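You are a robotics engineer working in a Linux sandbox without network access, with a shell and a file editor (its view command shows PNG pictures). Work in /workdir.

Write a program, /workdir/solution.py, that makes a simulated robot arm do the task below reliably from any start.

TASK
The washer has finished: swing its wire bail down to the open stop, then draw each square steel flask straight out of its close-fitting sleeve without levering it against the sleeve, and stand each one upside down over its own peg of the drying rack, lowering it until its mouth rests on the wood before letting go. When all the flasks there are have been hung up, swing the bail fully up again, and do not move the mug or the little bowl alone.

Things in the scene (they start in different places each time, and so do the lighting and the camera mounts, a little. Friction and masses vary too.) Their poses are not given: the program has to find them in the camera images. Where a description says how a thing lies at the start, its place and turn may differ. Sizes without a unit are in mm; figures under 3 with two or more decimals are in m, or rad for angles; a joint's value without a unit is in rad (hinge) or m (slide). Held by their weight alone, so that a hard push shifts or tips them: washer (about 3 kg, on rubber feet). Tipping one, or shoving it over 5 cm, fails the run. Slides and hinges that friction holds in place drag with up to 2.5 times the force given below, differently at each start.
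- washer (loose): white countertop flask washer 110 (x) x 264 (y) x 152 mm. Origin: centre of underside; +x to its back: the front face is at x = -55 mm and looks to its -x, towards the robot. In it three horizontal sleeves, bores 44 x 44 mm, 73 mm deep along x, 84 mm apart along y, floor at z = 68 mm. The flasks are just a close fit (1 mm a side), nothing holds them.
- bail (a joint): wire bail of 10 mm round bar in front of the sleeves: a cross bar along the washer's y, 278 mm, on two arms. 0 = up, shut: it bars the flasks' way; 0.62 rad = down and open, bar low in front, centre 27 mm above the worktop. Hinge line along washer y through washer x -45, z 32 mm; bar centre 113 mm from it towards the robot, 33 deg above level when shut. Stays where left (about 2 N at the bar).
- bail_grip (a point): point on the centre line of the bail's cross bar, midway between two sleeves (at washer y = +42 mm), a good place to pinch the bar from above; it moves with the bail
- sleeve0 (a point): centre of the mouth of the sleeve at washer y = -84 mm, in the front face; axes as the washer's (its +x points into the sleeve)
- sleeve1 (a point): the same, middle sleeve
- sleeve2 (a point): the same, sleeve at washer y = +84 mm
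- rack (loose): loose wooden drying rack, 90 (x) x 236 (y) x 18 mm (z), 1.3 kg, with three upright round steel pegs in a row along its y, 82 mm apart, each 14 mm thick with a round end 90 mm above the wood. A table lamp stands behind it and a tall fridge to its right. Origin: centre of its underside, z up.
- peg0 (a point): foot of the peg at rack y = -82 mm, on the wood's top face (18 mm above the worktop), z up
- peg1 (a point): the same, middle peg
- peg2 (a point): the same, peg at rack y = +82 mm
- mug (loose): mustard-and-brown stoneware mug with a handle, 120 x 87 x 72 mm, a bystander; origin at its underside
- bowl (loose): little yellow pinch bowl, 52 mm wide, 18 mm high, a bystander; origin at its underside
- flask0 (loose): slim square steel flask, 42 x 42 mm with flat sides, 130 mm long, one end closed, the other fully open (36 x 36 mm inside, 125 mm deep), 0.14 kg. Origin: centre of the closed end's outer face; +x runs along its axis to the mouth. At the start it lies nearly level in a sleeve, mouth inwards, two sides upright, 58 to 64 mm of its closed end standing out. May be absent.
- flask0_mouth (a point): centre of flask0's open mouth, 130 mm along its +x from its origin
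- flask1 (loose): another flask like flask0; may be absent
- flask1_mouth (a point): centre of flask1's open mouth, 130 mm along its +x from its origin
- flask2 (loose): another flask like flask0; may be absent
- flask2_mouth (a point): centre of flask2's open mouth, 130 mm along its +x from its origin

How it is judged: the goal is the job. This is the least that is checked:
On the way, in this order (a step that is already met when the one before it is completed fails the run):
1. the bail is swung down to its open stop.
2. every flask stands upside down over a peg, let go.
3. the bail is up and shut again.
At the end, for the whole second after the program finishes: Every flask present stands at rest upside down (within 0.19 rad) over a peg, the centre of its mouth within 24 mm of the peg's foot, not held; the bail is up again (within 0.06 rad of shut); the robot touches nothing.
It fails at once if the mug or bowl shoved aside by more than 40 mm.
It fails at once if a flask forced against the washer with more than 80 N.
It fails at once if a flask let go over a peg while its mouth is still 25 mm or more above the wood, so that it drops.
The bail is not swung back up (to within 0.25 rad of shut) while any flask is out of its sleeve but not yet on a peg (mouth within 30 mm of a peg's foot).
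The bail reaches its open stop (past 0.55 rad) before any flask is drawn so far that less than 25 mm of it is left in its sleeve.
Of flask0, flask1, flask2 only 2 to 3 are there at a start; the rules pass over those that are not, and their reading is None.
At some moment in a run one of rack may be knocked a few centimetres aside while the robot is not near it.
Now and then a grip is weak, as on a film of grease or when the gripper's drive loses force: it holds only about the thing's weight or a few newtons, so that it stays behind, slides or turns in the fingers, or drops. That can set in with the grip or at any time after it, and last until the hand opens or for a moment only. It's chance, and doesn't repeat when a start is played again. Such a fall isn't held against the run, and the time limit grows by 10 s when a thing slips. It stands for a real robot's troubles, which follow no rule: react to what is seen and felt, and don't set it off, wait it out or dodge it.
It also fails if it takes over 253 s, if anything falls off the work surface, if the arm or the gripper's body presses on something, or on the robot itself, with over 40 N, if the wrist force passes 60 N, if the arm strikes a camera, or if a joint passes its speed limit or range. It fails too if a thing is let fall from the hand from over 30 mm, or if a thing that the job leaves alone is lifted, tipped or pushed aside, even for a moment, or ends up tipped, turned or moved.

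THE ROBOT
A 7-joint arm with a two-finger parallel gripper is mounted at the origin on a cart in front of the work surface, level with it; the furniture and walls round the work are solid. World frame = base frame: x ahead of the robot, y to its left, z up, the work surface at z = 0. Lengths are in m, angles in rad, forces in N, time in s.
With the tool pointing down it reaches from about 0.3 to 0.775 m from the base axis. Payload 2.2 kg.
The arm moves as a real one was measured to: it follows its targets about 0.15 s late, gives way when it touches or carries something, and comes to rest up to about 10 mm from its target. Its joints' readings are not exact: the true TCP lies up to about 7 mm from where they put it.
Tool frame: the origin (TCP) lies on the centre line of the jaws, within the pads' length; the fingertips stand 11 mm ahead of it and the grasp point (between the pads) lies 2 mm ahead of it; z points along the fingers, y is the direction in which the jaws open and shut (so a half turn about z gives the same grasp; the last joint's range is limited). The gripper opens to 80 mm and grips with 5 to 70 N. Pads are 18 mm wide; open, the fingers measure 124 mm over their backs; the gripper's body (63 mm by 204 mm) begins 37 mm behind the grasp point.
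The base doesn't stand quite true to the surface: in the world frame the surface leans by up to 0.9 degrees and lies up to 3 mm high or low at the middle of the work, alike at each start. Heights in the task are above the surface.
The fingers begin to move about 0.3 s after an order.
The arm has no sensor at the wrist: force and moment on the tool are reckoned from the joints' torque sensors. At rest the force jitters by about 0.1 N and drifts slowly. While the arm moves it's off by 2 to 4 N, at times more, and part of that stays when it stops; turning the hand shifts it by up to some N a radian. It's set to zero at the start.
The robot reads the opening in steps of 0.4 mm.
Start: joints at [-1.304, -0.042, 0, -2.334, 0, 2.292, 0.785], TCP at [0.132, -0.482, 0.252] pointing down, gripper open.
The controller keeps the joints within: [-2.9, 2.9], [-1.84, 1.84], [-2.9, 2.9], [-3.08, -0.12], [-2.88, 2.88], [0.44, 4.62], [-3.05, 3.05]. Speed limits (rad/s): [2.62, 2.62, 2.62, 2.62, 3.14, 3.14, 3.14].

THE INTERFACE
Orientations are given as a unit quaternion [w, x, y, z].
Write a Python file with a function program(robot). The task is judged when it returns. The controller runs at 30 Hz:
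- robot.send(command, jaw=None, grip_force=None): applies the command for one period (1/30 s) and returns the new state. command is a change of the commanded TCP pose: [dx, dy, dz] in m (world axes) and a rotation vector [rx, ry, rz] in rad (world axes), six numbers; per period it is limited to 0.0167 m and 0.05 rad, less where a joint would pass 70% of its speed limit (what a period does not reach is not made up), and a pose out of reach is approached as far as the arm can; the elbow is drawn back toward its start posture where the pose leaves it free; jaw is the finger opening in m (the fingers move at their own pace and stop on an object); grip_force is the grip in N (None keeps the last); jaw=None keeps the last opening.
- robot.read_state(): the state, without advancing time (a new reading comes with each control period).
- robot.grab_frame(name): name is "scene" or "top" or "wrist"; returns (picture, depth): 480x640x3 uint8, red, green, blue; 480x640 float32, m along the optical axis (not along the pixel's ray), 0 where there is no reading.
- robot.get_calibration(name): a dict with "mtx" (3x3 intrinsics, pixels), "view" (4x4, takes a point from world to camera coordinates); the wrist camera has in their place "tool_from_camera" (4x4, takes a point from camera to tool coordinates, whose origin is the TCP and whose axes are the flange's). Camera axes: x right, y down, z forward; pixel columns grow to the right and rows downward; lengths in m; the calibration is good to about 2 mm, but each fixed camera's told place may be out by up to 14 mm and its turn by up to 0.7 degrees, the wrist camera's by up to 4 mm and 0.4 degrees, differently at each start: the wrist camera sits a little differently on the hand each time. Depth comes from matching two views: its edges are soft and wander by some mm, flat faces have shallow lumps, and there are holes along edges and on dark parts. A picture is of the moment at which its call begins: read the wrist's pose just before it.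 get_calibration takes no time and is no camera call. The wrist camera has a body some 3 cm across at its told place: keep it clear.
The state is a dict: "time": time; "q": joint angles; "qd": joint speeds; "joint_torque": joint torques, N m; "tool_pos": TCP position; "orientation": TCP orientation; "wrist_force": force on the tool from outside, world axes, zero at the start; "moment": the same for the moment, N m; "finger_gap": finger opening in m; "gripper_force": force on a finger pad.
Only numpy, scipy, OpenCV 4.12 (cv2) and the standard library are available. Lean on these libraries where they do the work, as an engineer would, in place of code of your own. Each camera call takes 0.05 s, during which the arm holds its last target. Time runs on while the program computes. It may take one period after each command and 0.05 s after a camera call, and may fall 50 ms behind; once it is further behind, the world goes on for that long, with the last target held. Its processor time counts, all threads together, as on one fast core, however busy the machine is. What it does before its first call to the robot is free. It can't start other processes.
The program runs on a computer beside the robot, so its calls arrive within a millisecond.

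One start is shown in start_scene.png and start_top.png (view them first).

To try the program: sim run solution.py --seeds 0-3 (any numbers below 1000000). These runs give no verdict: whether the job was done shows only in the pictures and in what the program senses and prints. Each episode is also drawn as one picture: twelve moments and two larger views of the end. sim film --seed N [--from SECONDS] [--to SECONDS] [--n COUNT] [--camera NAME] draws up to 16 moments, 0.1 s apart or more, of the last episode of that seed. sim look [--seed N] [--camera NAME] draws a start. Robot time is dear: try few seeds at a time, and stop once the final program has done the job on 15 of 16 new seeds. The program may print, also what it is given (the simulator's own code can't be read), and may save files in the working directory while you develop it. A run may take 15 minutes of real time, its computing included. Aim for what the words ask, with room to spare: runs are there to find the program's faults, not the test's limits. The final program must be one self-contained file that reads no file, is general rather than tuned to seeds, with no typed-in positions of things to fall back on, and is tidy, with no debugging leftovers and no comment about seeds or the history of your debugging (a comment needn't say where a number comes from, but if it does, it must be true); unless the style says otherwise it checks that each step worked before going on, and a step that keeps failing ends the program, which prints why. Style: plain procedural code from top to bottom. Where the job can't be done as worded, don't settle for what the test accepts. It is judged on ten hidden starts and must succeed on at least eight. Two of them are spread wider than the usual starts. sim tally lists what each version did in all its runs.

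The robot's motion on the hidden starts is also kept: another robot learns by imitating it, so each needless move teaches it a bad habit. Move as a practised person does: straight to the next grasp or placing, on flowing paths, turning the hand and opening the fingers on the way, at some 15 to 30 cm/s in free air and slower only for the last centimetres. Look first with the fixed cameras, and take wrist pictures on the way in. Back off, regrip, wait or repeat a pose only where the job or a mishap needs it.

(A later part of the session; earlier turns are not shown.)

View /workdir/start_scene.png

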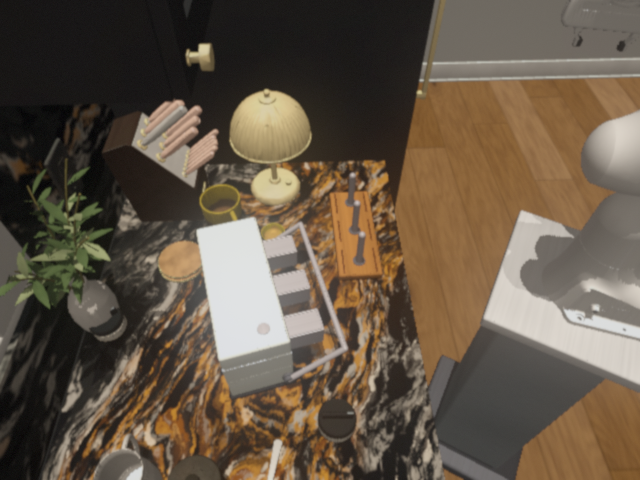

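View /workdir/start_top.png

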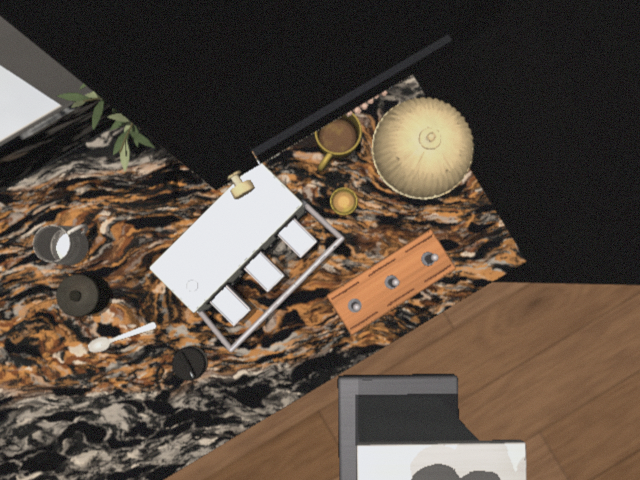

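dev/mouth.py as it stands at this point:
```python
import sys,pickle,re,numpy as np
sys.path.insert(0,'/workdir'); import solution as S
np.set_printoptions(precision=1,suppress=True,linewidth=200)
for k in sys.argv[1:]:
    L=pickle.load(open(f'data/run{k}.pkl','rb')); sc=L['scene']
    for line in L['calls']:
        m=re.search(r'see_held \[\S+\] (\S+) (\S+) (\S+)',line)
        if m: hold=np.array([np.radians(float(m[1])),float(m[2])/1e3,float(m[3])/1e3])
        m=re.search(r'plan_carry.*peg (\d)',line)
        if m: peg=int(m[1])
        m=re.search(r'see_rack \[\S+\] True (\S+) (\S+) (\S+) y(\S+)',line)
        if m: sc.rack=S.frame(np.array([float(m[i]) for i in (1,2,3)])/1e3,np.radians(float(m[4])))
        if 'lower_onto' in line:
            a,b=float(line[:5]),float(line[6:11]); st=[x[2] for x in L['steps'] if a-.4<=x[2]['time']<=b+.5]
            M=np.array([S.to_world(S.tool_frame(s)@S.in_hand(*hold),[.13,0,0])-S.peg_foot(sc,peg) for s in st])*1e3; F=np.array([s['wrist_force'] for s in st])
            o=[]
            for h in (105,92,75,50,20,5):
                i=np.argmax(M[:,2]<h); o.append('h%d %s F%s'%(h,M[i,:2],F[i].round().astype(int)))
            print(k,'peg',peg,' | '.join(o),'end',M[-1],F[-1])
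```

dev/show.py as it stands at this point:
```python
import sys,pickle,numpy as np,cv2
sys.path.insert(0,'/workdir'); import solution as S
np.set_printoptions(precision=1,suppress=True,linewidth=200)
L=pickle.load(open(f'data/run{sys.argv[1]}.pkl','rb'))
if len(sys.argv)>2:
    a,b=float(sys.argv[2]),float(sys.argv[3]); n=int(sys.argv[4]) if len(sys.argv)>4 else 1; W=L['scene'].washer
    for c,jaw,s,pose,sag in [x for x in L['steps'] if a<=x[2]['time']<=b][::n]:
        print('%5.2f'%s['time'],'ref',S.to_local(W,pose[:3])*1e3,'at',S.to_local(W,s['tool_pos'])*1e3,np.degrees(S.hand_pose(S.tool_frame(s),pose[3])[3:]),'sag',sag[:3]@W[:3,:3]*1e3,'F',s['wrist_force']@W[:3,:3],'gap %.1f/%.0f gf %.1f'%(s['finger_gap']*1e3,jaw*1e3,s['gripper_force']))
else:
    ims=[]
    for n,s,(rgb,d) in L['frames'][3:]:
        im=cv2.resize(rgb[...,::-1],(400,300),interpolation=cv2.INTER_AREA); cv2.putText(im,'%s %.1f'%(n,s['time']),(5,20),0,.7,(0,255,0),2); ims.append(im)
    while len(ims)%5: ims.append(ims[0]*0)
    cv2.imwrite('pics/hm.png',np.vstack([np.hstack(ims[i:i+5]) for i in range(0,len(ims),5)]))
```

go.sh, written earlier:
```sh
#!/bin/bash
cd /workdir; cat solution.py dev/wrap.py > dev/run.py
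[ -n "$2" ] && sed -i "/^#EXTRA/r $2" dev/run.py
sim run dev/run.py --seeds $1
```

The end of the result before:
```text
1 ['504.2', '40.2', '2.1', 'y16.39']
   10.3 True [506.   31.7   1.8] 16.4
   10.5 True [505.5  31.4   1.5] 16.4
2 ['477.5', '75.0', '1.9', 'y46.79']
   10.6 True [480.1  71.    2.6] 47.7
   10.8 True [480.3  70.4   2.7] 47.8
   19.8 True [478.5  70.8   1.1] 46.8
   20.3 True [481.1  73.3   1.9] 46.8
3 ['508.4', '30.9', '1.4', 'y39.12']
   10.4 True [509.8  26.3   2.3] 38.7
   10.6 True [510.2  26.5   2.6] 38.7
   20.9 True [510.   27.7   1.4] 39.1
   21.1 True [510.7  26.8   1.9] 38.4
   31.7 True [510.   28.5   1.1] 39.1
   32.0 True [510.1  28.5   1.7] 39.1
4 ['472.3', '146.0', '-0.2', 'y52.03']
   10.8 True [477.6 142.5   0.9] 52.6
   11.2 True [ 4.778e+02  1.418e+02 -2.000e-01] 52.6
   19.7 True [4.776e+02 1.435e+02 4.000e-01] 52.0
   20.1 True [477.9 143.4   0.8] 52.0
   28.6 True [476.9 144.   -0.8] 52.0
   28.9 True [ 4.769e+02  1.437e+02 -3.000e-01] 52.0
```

```bash
cd /workdir; time dev/go.sh 0,1,4,7 2>&1 | grep -v drawn;  python3 dev/mouth.py 5 6 7 8
```

```text
seed 0: ran (16.8 s, 0.62 s of it while the program computed)
  peaks (forces smoothed over 0.04 s; joint_speed as a share of its limit): {'wrist_N': 20.24, 'joint_speed': 0.32}
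  printed:
    the hand met something; stopping
    the hand met something; stopping
    the hand met something; stopping
    the hand met something; stopping
    Gave up: the bail does not go down to its stop.
    log 5
seed 1: ran (38.13 s, 1.11 s of it while the program computed)
  peaks (forces smoothed over 0.04 s; joint_speed as a share of its limit): {'wrist_N': 19.89, 'joint_speed': 0.63}
  printed:
    the hand met something; stopping
    2 flasks hung up and the bail shut
    log 8
seed 4: ran (16.99 s, 0.61 s of it while the program computed)
  peaks (forces smoothed over 0.04 s; joint_speed as a share of its limit): {'wrist_N': 19.03, 'joint_speed': 0.37}
  printed:
    the hand met something; stopping
    the hand met something; stopping
    the hand met something; stopping
    the hand met something; stopping
    Gave up: the bail does not go down to its stop.
    log 6
seed 7: ran (16.81 s, 0.56 s of it while the program computed)
  peaks (forces smoothed over 0.04 s; joint_speed as a share of its limit): {'wrist_N': 20.84, 'joint_speed': 0.37}
  printed:
    the hand met something; stopping
    the hand met something; stopping
    the hand met something; stopping
    the hand met something; stopping
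    Gave up: the bail does not go down to its stop.
    log 7
4 run
8 peg 1 h105 [-1.4  3. ] F[-6  7 -7] | h92 [-1.5  1.7] F[-6  5 -6] | h75 [0.1 0.2] F[-6  8 -6] | h50 [-1.9  0.8] F[-5  8 -7] | h20 [-0.   0.4] F[-7  8 -6] | h5 [0.9 0.2] F[-5  5 -8] end [ 0.9 -0.3 -2.3] [-5.6  6.1 -4.7]
8 peg 2 h105 [-3.8  2.3] F[-8  3 -7] | h92 [-3.4  2.6] F[-6  5 -9] | h75 [-0. -0.] F[-6  2 -8] | h50 [-1.2 -1.4] F[-4  5 -6] | h20 [-0.2 -0.6] F[-6  6 -6] | h5 [0.4 1.6] F[-4  4 -9] end [ 0.6  3.1 -0.1] [-4.3  4.9 -6.8]

real	2m37.408s
user	0m0.054s
sys	0m0.055s
```

```bash
cd /workdir; python3 dev/show.py 5 4.2 6.6 2; cat data/run8.txt | grep -v see_held; python3 dev/show.py 8 31.5 38 3
```

```text
 4.20 ref [-144.3  -40.6  167.2] at [-146.4  -44.3  171.9] [55.2  5.6  0.1] sag [ 2.7 -1.5 -3.6] F [-10.8   1.2  -0.8] gap 64.1/64 gf 0.0
 4.32 ref [-143.3  -40.9  158.5] at [-144.1  -43.6  159.6] [55.1  5.8 -0.1] sag [ 2.3 -2.5 -3.9] F [-11.    2.   -3.3] gap 64.1/64 gf 0.0
 4.38 ref [-142.6  -41.2  151. ] at [-142.4  -41.5  153.8] [55.1  5.9 -0.1] sag [ 2.3 -3.  -4.2] F [-12.6   2.4  -3. ] gap 64.1/64 gf 0.0
 4.45 ref [-142.   -41.3  144.2] at [-141.2  -39.8  149.4] [55.1  5.9 -0.2] sag [ 2.6 -2.8 -4.7] F [-11.    0.5  -2. ] gap 64.1/64 gf 0.0
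 4.52 ref [-141.6  -41.4  138. ] at [-140.8  -39.1  145.2] [55.1  5.9 -0.2] sag [ 2.9 -2.3 -4.3] F [-11.8   1.2   0.5] gap 64.1/64 gf 0.0
 4.58 ref [-141.6  -41.4  132.3] at [-141.2  -39.3  140.7] [55.2  5.9 -0.2] sag [ 3.  -1.8 -3.5] F [-11.1   1.3  -0.4] gap 64.1/64 gf 0.0
 4.65 ref [-142.   -41.5  127.1] at [-142.   -40.   135.5] [55.2  5.8 -0.2] sag [ 3.  -1.4 -2.4] F [-12.1   1.8  -1.4] gap 64.1/64 gf 0.0
 4.72 ref [-143.   -41.5  122.2] at [-143.2  -40.9  129.6] [55.1  5.7 -0.1] sag [ 2.9 -1.1 -1.4] F [-10.4   1.1   0.6] gap 64.1/64 gf 0.0
 4.78 ref [-144.7  -41.4  117.8] at [-144.9  -41.3  123.2] [55.1  5.7 -0.1] sag [ 2.6 -1.1 -0.7] F [-11.5   1.6  -1.3] gap 64.1/64 gf 0.0
 4.85 ref [-147.   -41.4  113.7] at [-147.6  -41.2  116.9] [55.   5.7 -0.1] sag [ 2.2 -1.  -0.5] F [-13.3   0.5   1.6] gap 64.1/64 gf 1.9
 4.92 ref [-149.1  -41.4  109.5] at [-150.5  -41.1  112.1] [55.1  5.8 -0.2] sag [ 1.6 -1.  -0.6] F [-10.1   0.8   0.1] gap 64.1/64 gf 1.0
 4.98 ref [-151.   -41.3  105.3] at [-152.3  -41.1  108.5] [55.3  6.  -0.3] sag [ 0.9 -0.9 -0.7] F [-12.8   1.    0.6] gap 64.1/64 gf 1.2
 5.05 ref [-152.7  -41.3  100.9] at [-153.9  -41.1  105.2] [55.4  6.  -0.3] sag [ 0.3 -0.9 -0.5] F [-12.    0.4   2. ] gap 64.1/64 gf 1.4
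 5.12 ref [-154.3  -41.3   96.5] at [-155.4  -41.2  101.8] [55.5  6.  -0.3] sag [-0.3 -0.8 -0.2] F [-13.6   1.3   1.9] gap 64.1/64 gf 1.5
 5.18 ref [-155.6  -41.2   92.1] at [-156.9  -41.3   97.9] [55.5  5.9 -0.3] sag [-0.8 -0.8  0.3] F [-15.9   1.9   3.5] gap 64.1/64 gf 1.5
 5.25 ref [-156.8  -41.2   87.5] at [-158.4  -41.3   93.3] [55.5  5.7 -0.2] sag [-1.3 -0.9  0.9] F [-15.2   0.4   1.9] gap 64.1/64 gf 1.6
 5.32 ref [-157.8  -41.2   83. ] at [-159.8  -41.4   88.3] [55.4  5.6 -0.1] sag [-1.9 -0.9  1.4] F [-12.8   0.1  -0.5] gap 64.1/64 gf 1.6
 5.38 ref [-158.5  -41.2   78.4] at [-161.1  -41.4   83. ] [55.4  5.5 -0. ] sag [-2.6 -0.9  1.8] F [-12.6   1.1   3.1] gap 64.1/64 gf 1.5
 5.45 ref [-159.1  -41.2   73.7] at [-162.   -41.3   77.5] [55.4  5.5  0. ] sag [-3.4 -1.   1.9] F [-14.5  -0.5   2. ] gap 64.1/64 gf 1.3
 5.52 ref [-159.4  -41.2   69.1] at [-162.1  -41.    72.4] [55.4  5.6  0. ] sag [-4.1 -1.   1.9] F [-14.6  -0.6   0.7] gap 64.1/64 gf 1.2
 5.58 ref [-159.7  -41.2   64.5] at [-161.2  -40.7   67.5] [55.5  5.7  0.1] sag [-4.7 -0.9  1.9] F [-14.1   1.4   0.6] gap 64.1/64 gf 1.1
 5.65 ref [-159.9  -41.2   60.2] at [-159.4  -40.5   62.9] [55.5  5.7  0.1] sag [-4.8 -0.8  1.8] F [-13.9   1.7   0.8] gap 64.1/64 gf 1.1
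 5.72 ref [-160.   -41.2   56.9] at [-157.9  -40.4   58.5] [55.6  5.7  0.1] sag [-4.6 -0.6  1.6] F [-12.7  -1.2   0. ] gap 64.1/64 gf 1.0
 5.78 ref [-160.   -41.2   55. ] at [-157.   -40.5   55.2] [55.6  5.7  0.1] sag [-4.  -0.4  1.4] F [-19.4   6.5  15.8] gap 64.1/64 gf 9.6
 5.85 ref [-157.   -40.5   55.2] at [-156.9  -40.7   55.5] [55.6  5.8  0.1] sag [-3.6 -0.3  1.2] F [-18.3   7.3  10.2] gap 64.1/64 gf 6.2
 6.01 ref [-157.   -40.5   55.2] at [-156.8  -40.7   55.7] [55.6  5.8  0.1] sag [-3.6 -0.3  1.2] F [-16.6   3.5   8. ] gap 64.1/64 gf 5.0
 6.12 ref [-157.1  -40.7   55.8] at [-156.7  -40.7   55.7] [55.6  5.8  0.1] sag [-3.5 -0.4  1.4] F [-16.6   3.5   7.8] gap 64.1/64 gf 5.0
 6.19 ref [-157.2  -40.9   57.4] at [-156.6  -40.8   56. ] [55.6  5.8  0.1] sag [-3.4 -0.4  1.5] F [-14.7   2.2   3.2] gap 64.1/64 gf 2.6
 6.26 ref [-157.2  -41.1   61.1] at [-156.3  -41.    56.7] [55.9  5.9 -0. ] sag [-3.3 -0.4  1.3] F [-11.2   0.5  -2.9] gap 64.1/64 gf 0.1
 6.33 ref [-157.3  -41.1   68.5] at [-155.9  -41.5   58.5] [56.   5.9 -0. ] sag [-3.  -0.4  0.7] F [-10.1   1.9  -3.2] gap 64.1/64 gf 0.0
 6.39 ref [-157.3  -41.2   79.6] at [-155.1  -42.2   64.1] [56.1  6.   0.1] sag [-2.6 -0.6 -0.6] F [-11.7  -0.   -4.1] gap 64.1/64 gf 0.0
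 6.46 ref [-157.3  -41.2   92.8] at [-153.8  -43.1   75.3] [56.1  6.2  0.2] sag [-2.  -0.9 -2.4] F [-10.9   2.2  -3.2] gap 64.1/64 gf 0.0
 6.58 ref [-157.2  -41.2  103.7] at [-153.1  -44.2  104.2] [56.1  6.2  0.1] sag [-0.9 -1.6 -3.4] F [-8.7  0.9 -0.1] gap 64.1/64 gf 0.0
  0.0-  0.0 w  1 start_arm [3ms] 
  0.0-  0.0 w  4 survey [1085ms] W 497.8 347.1 0.0 y26.80 R 501.0 44.6 0.0 y16.39 [0, 2]
  4.0-  4.0 w 17 see_washer [50ms] True 501.3 341.4 0.9 y27.26
  4.4-  4.4 w 19 see_washer [29ms] True 501.0 341.4 0.7 y27.32
  0.0-  6.0 w 23 open_bail [1309ms] False
  6.1-  6.1 w 26 see_washer [3ms] False 501.0 341.4 0.7 y27.32
  6.6-  6.6 w 28 see_washer [24ms] True 501.3 341.5 0.7 y27.25
  9.5-  9.5 w 35 see_bail [19ms] True 0.630
  6.0-  9.5 w 35 open_bail [1039ms] True
  9.5-  9.5 w 35 hold_of [0ms] 11.7 -41.1 50.5
  9.5-  9.5 w 35 plan_grasp [386ms] lean 15 cost 10.1
 10.9- 10.9 w 41 see_washer [32ms] True 501.6 339.8 1.2 y26.99
 10.9- 10.9 w 41 see_sleeve [0ms] -116.7 -84.0 86.7 y0.00 dip -3.1
  9.5- 11.6 w 43 reach_for_flask [770ms] miss [ 0.  1. -2.  1. 10.  1.]
 11.9- 11.9 w 45 check_rack [76ms] None 504.4 38.9 1.8 y16.39
 11.9- 11.9 w 45 hold_of [0ms] 15.5 16.3 -1.9
 11.9- 11.9 w 46 plan_carry [395ms] peg 1 yaw 139 cost 8.7
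 15.0- 15.0 w 56 see_rack [0ms] True 506.4 30.8 2.1 y17.06
 15.3- 15.3 w 57 see_rack [2ms] True 506.7 31.0 2.6 y17.36
 12.2- 16.2 w 62 carry [791ms] miss [ 1. -2. -6. -0. -3. -8.]
 16.2- 17.8 w 66 lower_onto_peg [248ms] True h -2.3 F [-6.1  8.7 -5. ]
 11.6- 17.8 w 66 hang_flask [1621ms] True
 17.9- 17.9 w 66 hold_of [0ms] 104.7 -20.4 -42.0
 17.9- 17.9 w 67 plan_grasp [378ms] lean 15 cost 11.5
 21.5- 21.5 w 76 see_washer [27ms] True 503.0 341.0 1.5 y27.36
 21.5- 21.5 w 76 see_sleeve [4ms] -117.8 84.0 85.4 y0.00 dip -3.1
 17.9- 22.2 w 77 reach_for_flask [1135ms] miss [  1.  -1.  -1.   1.  -7. -12.]
 22.5- 22.5 w 79 check_rack [63ms] None 506.7 31.0 2.6 y17.36
 22.5- 22.5 w 79 hold_of [0ms] 15.0 16.1 -1.7
 22.5- 22.5 w 79 plan_carry [382ms] peg 2 yaw 156 cost 7.0
 25.7- 25.7 w 92 see_rack [0ms] True 507.4 32.4 1.7 y17.36
 26.0- 26.0 w 94 see_rack [4ms] True 507.3 32.5 1.7 y17.36
 22.8- 27.1 w 98 carry [914ms] miss [  2.  -3.  -8.   3.  -3. -13.]
 27.1- 28.6 w101 lower_onto_peg [222ms] True h -0.1 F [-5.3  3.5 -5.6]
 22.2- 28.6 w101 hang_flask [1705ms] True
 31.5- 31.5 w108 see_washer [28ms] True 502.9 340.9 0.8 y27.20
 31.5- 31.5 w108 see_bail [15ms] True 0.630
 32.6- 32.6 w112 check_rack [83ms] None 507.3 32.5 1.7 y17.36
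 36.7- 36.7 w124 see_bail [36ms] True 0.010
 28.6- 36.7 w124 shut_bail [2003ms] True
31.52 ref [-169.8   -0.5   86.6] at [-171.5   -4.7   99.7] [117.1   0.3 -12.2] sag [-1.1  4.9 -6.4] F [-3.1 10.4 -1.2] gap 36.0/36 gf 0.0
31.67 ref [-166.9   -0.3   71.4] at [-163.7   -7.8   72.1] [117.1  -0.5 -11.9] sag [-0.3  2.2 -6.5] F [-0.4  8.4 -2.2] gap 36.0/36 gf 0.0
31.77 ref [-164.5   -0.1   59.2] at [-160.7   -2.7   59.3] [117.3  -0.7 -11.8] sag [ 1.5  0.4 -8.9] F [-1.3  8.9 -2.7] gap 36.0/36 gf 0.0
31.87 ref [-162.6   -0.1   49.7] at [-160.     0.6   51.2] [117.5  -0.7 -11.7] sag [  2.9   0.3 -10.4] F [-3.  10.2  0.5] gap 36.0/36 gf 0.0
31.97 ref [-161.2   -0.    42.5] at [-160.5    0.5   46.4] [117.6  -0.7 -11.6] sag [  3.8   0.5 -10.9] F [-0.8 10.   0.1] gap 36.0/36 gf 0.0
32.07 ref [-160.1   -0.    37. ] at [-161.4    0.2   42.9] [117.6  -0.7 -11.6] sag [  3.9   0.7 -10.2] F [-1.3  8.5  0.4] gap 36.0/36 gf 0.0
32.17 ref [-159.3   -0.    32.9] at [-162.    -0.6   39.4] [117.5  -0.7 -11.6] sag [ 3.3  0.6 -8.7] F [-2.4  9.7  0.2] gap 36.0/36 gf 0.0
32.27 ref [-158.6   -0.    29.7] at [-161.7   -1.1   35.6] [117.4  -0.6 -11.5] sag [ 2.4  0.3 -7.1] F [-2.8  7.1  1. ] gap 36.0/36 gf 0.0
32.37 ref [-158.1   -0.    27.1] at [-160.8   -0.8   31.4] [117.2  -0.3 -11.4] sag [ 1.4 -0.  -5.8] F [-1.6  9.1  0.6] gap 36.0/36 gf 0.0
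32.47 ref [-157.7   -0.    25.4] at [-159.5   -0.1   27.1] [117.   -0.1 -11.4] sag [ 0.7 -0.2 -5.1] F [-2.2  8.8  1.6] gap 36.0/36 gf 0.0
32.57 ref [-157.6   -0.    24.9] at [-158.3    0.7   24.1] [116.9   0.1 -11.4] sag [ 0.3 -0.1 -5.1] F [-3.2  8.6 -0.8] gap 36.0/36 gf 0.0
32.72 ref [-157.6   -0.    24.9] at [-157.2    1.    23.1] [116.9   0.3 -11.4] sag [ 0.3  0.1 -5.5] F [-3.3  8.6  1.7] gap 36.0/0 gf 0.0
32.82 ref [-157.6   -0.    24.9] at [-157.     1.    23.2] [117.    0.3 -11.4] sag [ 0.3  0.1 -5.5] F [-3.1  8.9  0.5] gap 36.0/0 gf 0.0
32.92 ref [-157.6   -0.    24.9] at [-156.9    1.1   23.2] [117.    0.3 -11.4] sag [ 0.3  0.1 -5.5] F [-3.   8.4  0.6] gap 35.6/0 gf 0.0
33.02 ref [-157.6   -0.    24.9] at [-156.8    1.3   23.2] [117.    0.3 -11.4] sag [ 0.3  0.1 -5.5] F [-3.6  8.5  0.9] gap 28.2/0 gf 0.0
33.12 ref [-157.6   -0.    24.9] at [-156.9    1.3   23.2] [117.    0.3 -11.4] sag [ 0.3  0.1 -5.5] F [-3.9  8.5  0.7] gap 18.8/0 gf 0.0
33.22 ref [-157.6   -0.    24.9] at [-156.6    1.3   23.3] [117.    0.3 -11.5] sag [ 0.3  0.1 -5.5] F [-3.1  8.7 -0.6] gap 9.4/0 gf 25.1
33.32 ref [-157.6   -0.    24.9] at [-156.5    1.4   23.3] [117.    0.3 -11.5] sag [ 0.4  0.3 -5.7] F [-4.2  8.3  0.2] gap 9.4/0 gf 25.0
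33.42 ref [-157.6    0.    25.3] at [-156.6    1.3   23.3] [117.    0.3 -11.5] sag [ 0.8  0.8 -6.3] F [-4.1  8.8  0.2] gap 9.4/0 gf 25.0
33.52 ref [-157.5    0.    27.8] at [-156.6    1.2   23.4] [117.1   0.3 -11.5] sag [ 1.2  1.3 -7. ] F [-1.7 11.9 -4.2] gap 9.4/0 gf 25.0
33.62 ref [-157.3    0.    33.2] at [-156.5    1.3   24.8] [117.2   0.4 -12. ] sag [ 1.5  1.7 -8.3] F [-0.5 12.5 -7.8] gap 9.4/0 gf 25.0
33.72 ref [-156.9    0.    40.1] at [-156.7    1.3   29.7] [117.3   0.4 -12.9] sag [  1.8   2.1 -10.6] F [ 1.7 12.4 -8.9] gap 9.4/0 gf 25.0
33.82 ref [-156.2   -0.    47. ] at [-156.6    1.4   38. ] [117.3   0.2 -14.2] sag [  1.8   2.6 -12.8] F [ -0.2  13.6 -10.2] gap 9.4/0 gf 25.0
33.92 ref [-155.    -0.    53.9] at [-155.8    1.5   47.8] [117.3   0.2 -15.6] sag [  1.8   3.1 -14.3] F [-0.4 13.3 -8.6] gap 9.4/0 gf 25.0
34.02 ref [-153.3   -0.    60.7] at [-154.2    1.6   57.5] [117.4   0.1 -17. ] sag [  1.8   3.6 -14.7] F [ 2.3 11.8 -9.4] gap 9.4/0 gf 25.0
34.12 ref [-151.3   -0.    67.4] at [-152.3    1.6   65.8] [117.4   0.  -18.3] sag [  1.8   4.1 -14.3] F [ 2.1 13.9 -9.3] gap 9.4/0 gf 25.0
34.22 ref [-148.8   -0.    73.9] at [-150.4    1.7   72.3] [117.4  -0.  -19.6] sag [  1.7   4.7 -13.6] F [ 1.3 14.2 -8.6] gap 9.4/0 gf 25.0
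34.32 ref [-145.8    0.    80.3] at [-148.7    1.7   77.2] [117.4  -0.1 -20.7] sag [  1.5   5.3 -13.3] F [ -0.8  13.1 -10.4] gap 9.4/0 gf 25.0
34.42 ref [-142.6    0.    86.4] at [-146.9    1.6   81.8] [117.4  -0.1 -21.7] sag [  0.8   5.8 -13.6] F [-2.  16.4 -9.7] gap 9.4/0 gf 25.0
34.52 ref [-140.     0.    91.3] at [-144.7    1.7   86.8] [117.4  -0.1 -22.7] sag [ -0.3   6.4 -14.3] F [-2.1 13.8 -9.9] gap 9.4/0 gf 25.0
34.62 ref [-138.7    0.    93.6] at [-142.6    1.6   91. ] [117.4  -0.  -23.4] sag [ -1.6   7.  -15. ] F [-1.  15.  -8.8] gap 9.4/0 gf 25.0
34.72 ref [-138.4    0.    94. ] at [-141.5    1.6   93. ] [117.4   0.  -23.7] sag [ -2.7   7.5 -15.5] F [ -2.3  15.4 -10.9] gap 9.4/0 gf 25.0
34.82 ref [-138.4    0.    94. ] at [-141.4    1.5   93.3] [117.4   0.1 -23.7] sag [ -3.7   8.1 -15.7] F [ -2.7  15.1 -11.1] gap 9.4/0 gf 25.0
34.92 ref [-138.4    0.    94. ] at [-141.3    1.2   93.4] [117.3   0.1 -23.8] sag [ -4.7   8.5 -16. ] F [-5.6 16.4 -9.2] gap 9.4/0 gf 25.0
35.02 ref [-141.2    0.9   93.5] at [-141.1    0.8   93.6] [117.3   0.1 -23.8] sag [ -5.6   8.9 -16.2] F [-8.  16.8 -6.6] gap 9.4/0 gf 25.0
35.12 ref [-141.2    0.9   93.5] at [-140.8    0.8   94.2] [117.3   0.2 -23.8] sag [ -5.6   8.9 -16.2] F [-4.1 17.6 -8.1] gap 9.4/36 gf 25.0
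35.22 ref [-141.2    0.9   93.5] at [-140.9    0.8   94.2] [117.3   0.2 -23.8] sag [ -5.6   8.9 -16.2] F [-3.8 17.8 -7.5] gap 9.4/36 gf 25.0
35.32 ref [-141.2    0.9   93.5] at [-140.8    0.8   94.3] [117.3   0.3 -23.8] sag [ -5.6   8.9 -16.2] F [-3.7 17.8 -7.8] gap 9.4/36 gf 25.0
35.42 ref [-141.2    0.9   93.5] at [-140.8    0.5   94.4] [117.3   0.3 -23.8] sag [ -5.6   8.9 -16.2] F [-5.2 11.9 -2.4] gap 10.6/36 gf 0.8
35.52 ref [-141.2    0.9   93.5] at [-138.2   -5.    97.6] [116.9   0.2 -24.3] sag [ -5.6   8.9 -16.2] F [-1.5  8.1 -1.9] gap 18.4/36 gf 0.0
35.62 ref [-141.2    0.9   93.5] at [-135.6  -10.   101.3] [116.7   0.2 -24.7] sag [ -5.6   8.9 -16.2] F [-2.   7.4 -1.6] gap 28.2/36 gf 0.0
35.72 ref [-141.2    0.9   93.5] at [-134.6  -11.1  103.1] [116.7   0.2 -24.9] sag [ -5.6   8.9 -16.2] F [-2.1  9.5 -0.1] gap 34.8/36 gf 0.0
35.82 ref [-141.2    0.9   93.5] at [-134.7  -10.6  103.1] [116.7   0.2 -24.9] sag [ -5.6   8.9 -16.2] F [-2.3  9.7 -0.2] gap 36.0/36 gf 0.0
35.92 ref [-141.3    0.9   93.8] at [-134.8  -10.1  103. ] [116.7   0.2 -24.9] sag [ -3.    4.2 -12.3] F [-2.4  8.8  0.3] gap 36.0/36 gf 0.0
36.02 ref [-142.9    0.9   97.5] at [-136.3   -8.8  102.4] [116.8   0.2 -24.8] sag [-1.   0.7 -9.3] F [-1.6  8.   0.2] gap 36.0/36 gf 0.0
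36.12 ref [-147.4    0.9  107.7] at [-140.4   -6.5  103.9] [116.9  -0.3 -24.7] sag [ 0.7 -2.2 -7.6] F [-2.9  8.3 -3.8] gap 36.0/36 gf 0.0
36.22 ref [-153.     0.9  120.3] at [-145.    -4.6  113.4] [117.   -1.1 -24.8] sag [ 2.3 -4.4 -7.6] F [-1.9  9.6 -0.9] gap 36.0/36 gf 0.0
36.32 ref [-157.1    0.8  129.6] at [-149.9   -0.3  125.5] [117.2  -1.1 -24.7] sag [ 4.3 -5.7 -7.8] F [-3.   7.3 -0.6] gap 36.0/36 gf 0.0
36.42 ref [-159.7    0.8  135.6] at [-156.     5.8  132. ] [117.5  -0.3 -24.2] sag [ 5.7 -5.  -7.8] F [-2.8  7.7 -0.9] gap 36.0/36 gf 0.0
36.52 ref [-161.3    0.8  139.3] at [-160.4    5.7  134.3] [117.6   0.2 -23.6] sag [ 6.1 -2.9 -8.5] F [-2.7  8.  -3.5] gap 36.0/36 gf 0.0
36.62 ref [-162.     0.8  140.8] at [-162.2    1.5  135.7] [117.4   0.5 -23.4] sag [  6.   -1.9 -10. ] F [-1.5  8.  -1.5] gap 36.0/36 gf 0.0
36.72 ref [-162.1    0.8  141.1] at [-162.4   -1.5  137.4] [117.2   0.6 -23.4] sag [  5.9  -2.3 -11.5] F [-2.7  8.   0.3] gap 36.0/36 gf 0.0
```

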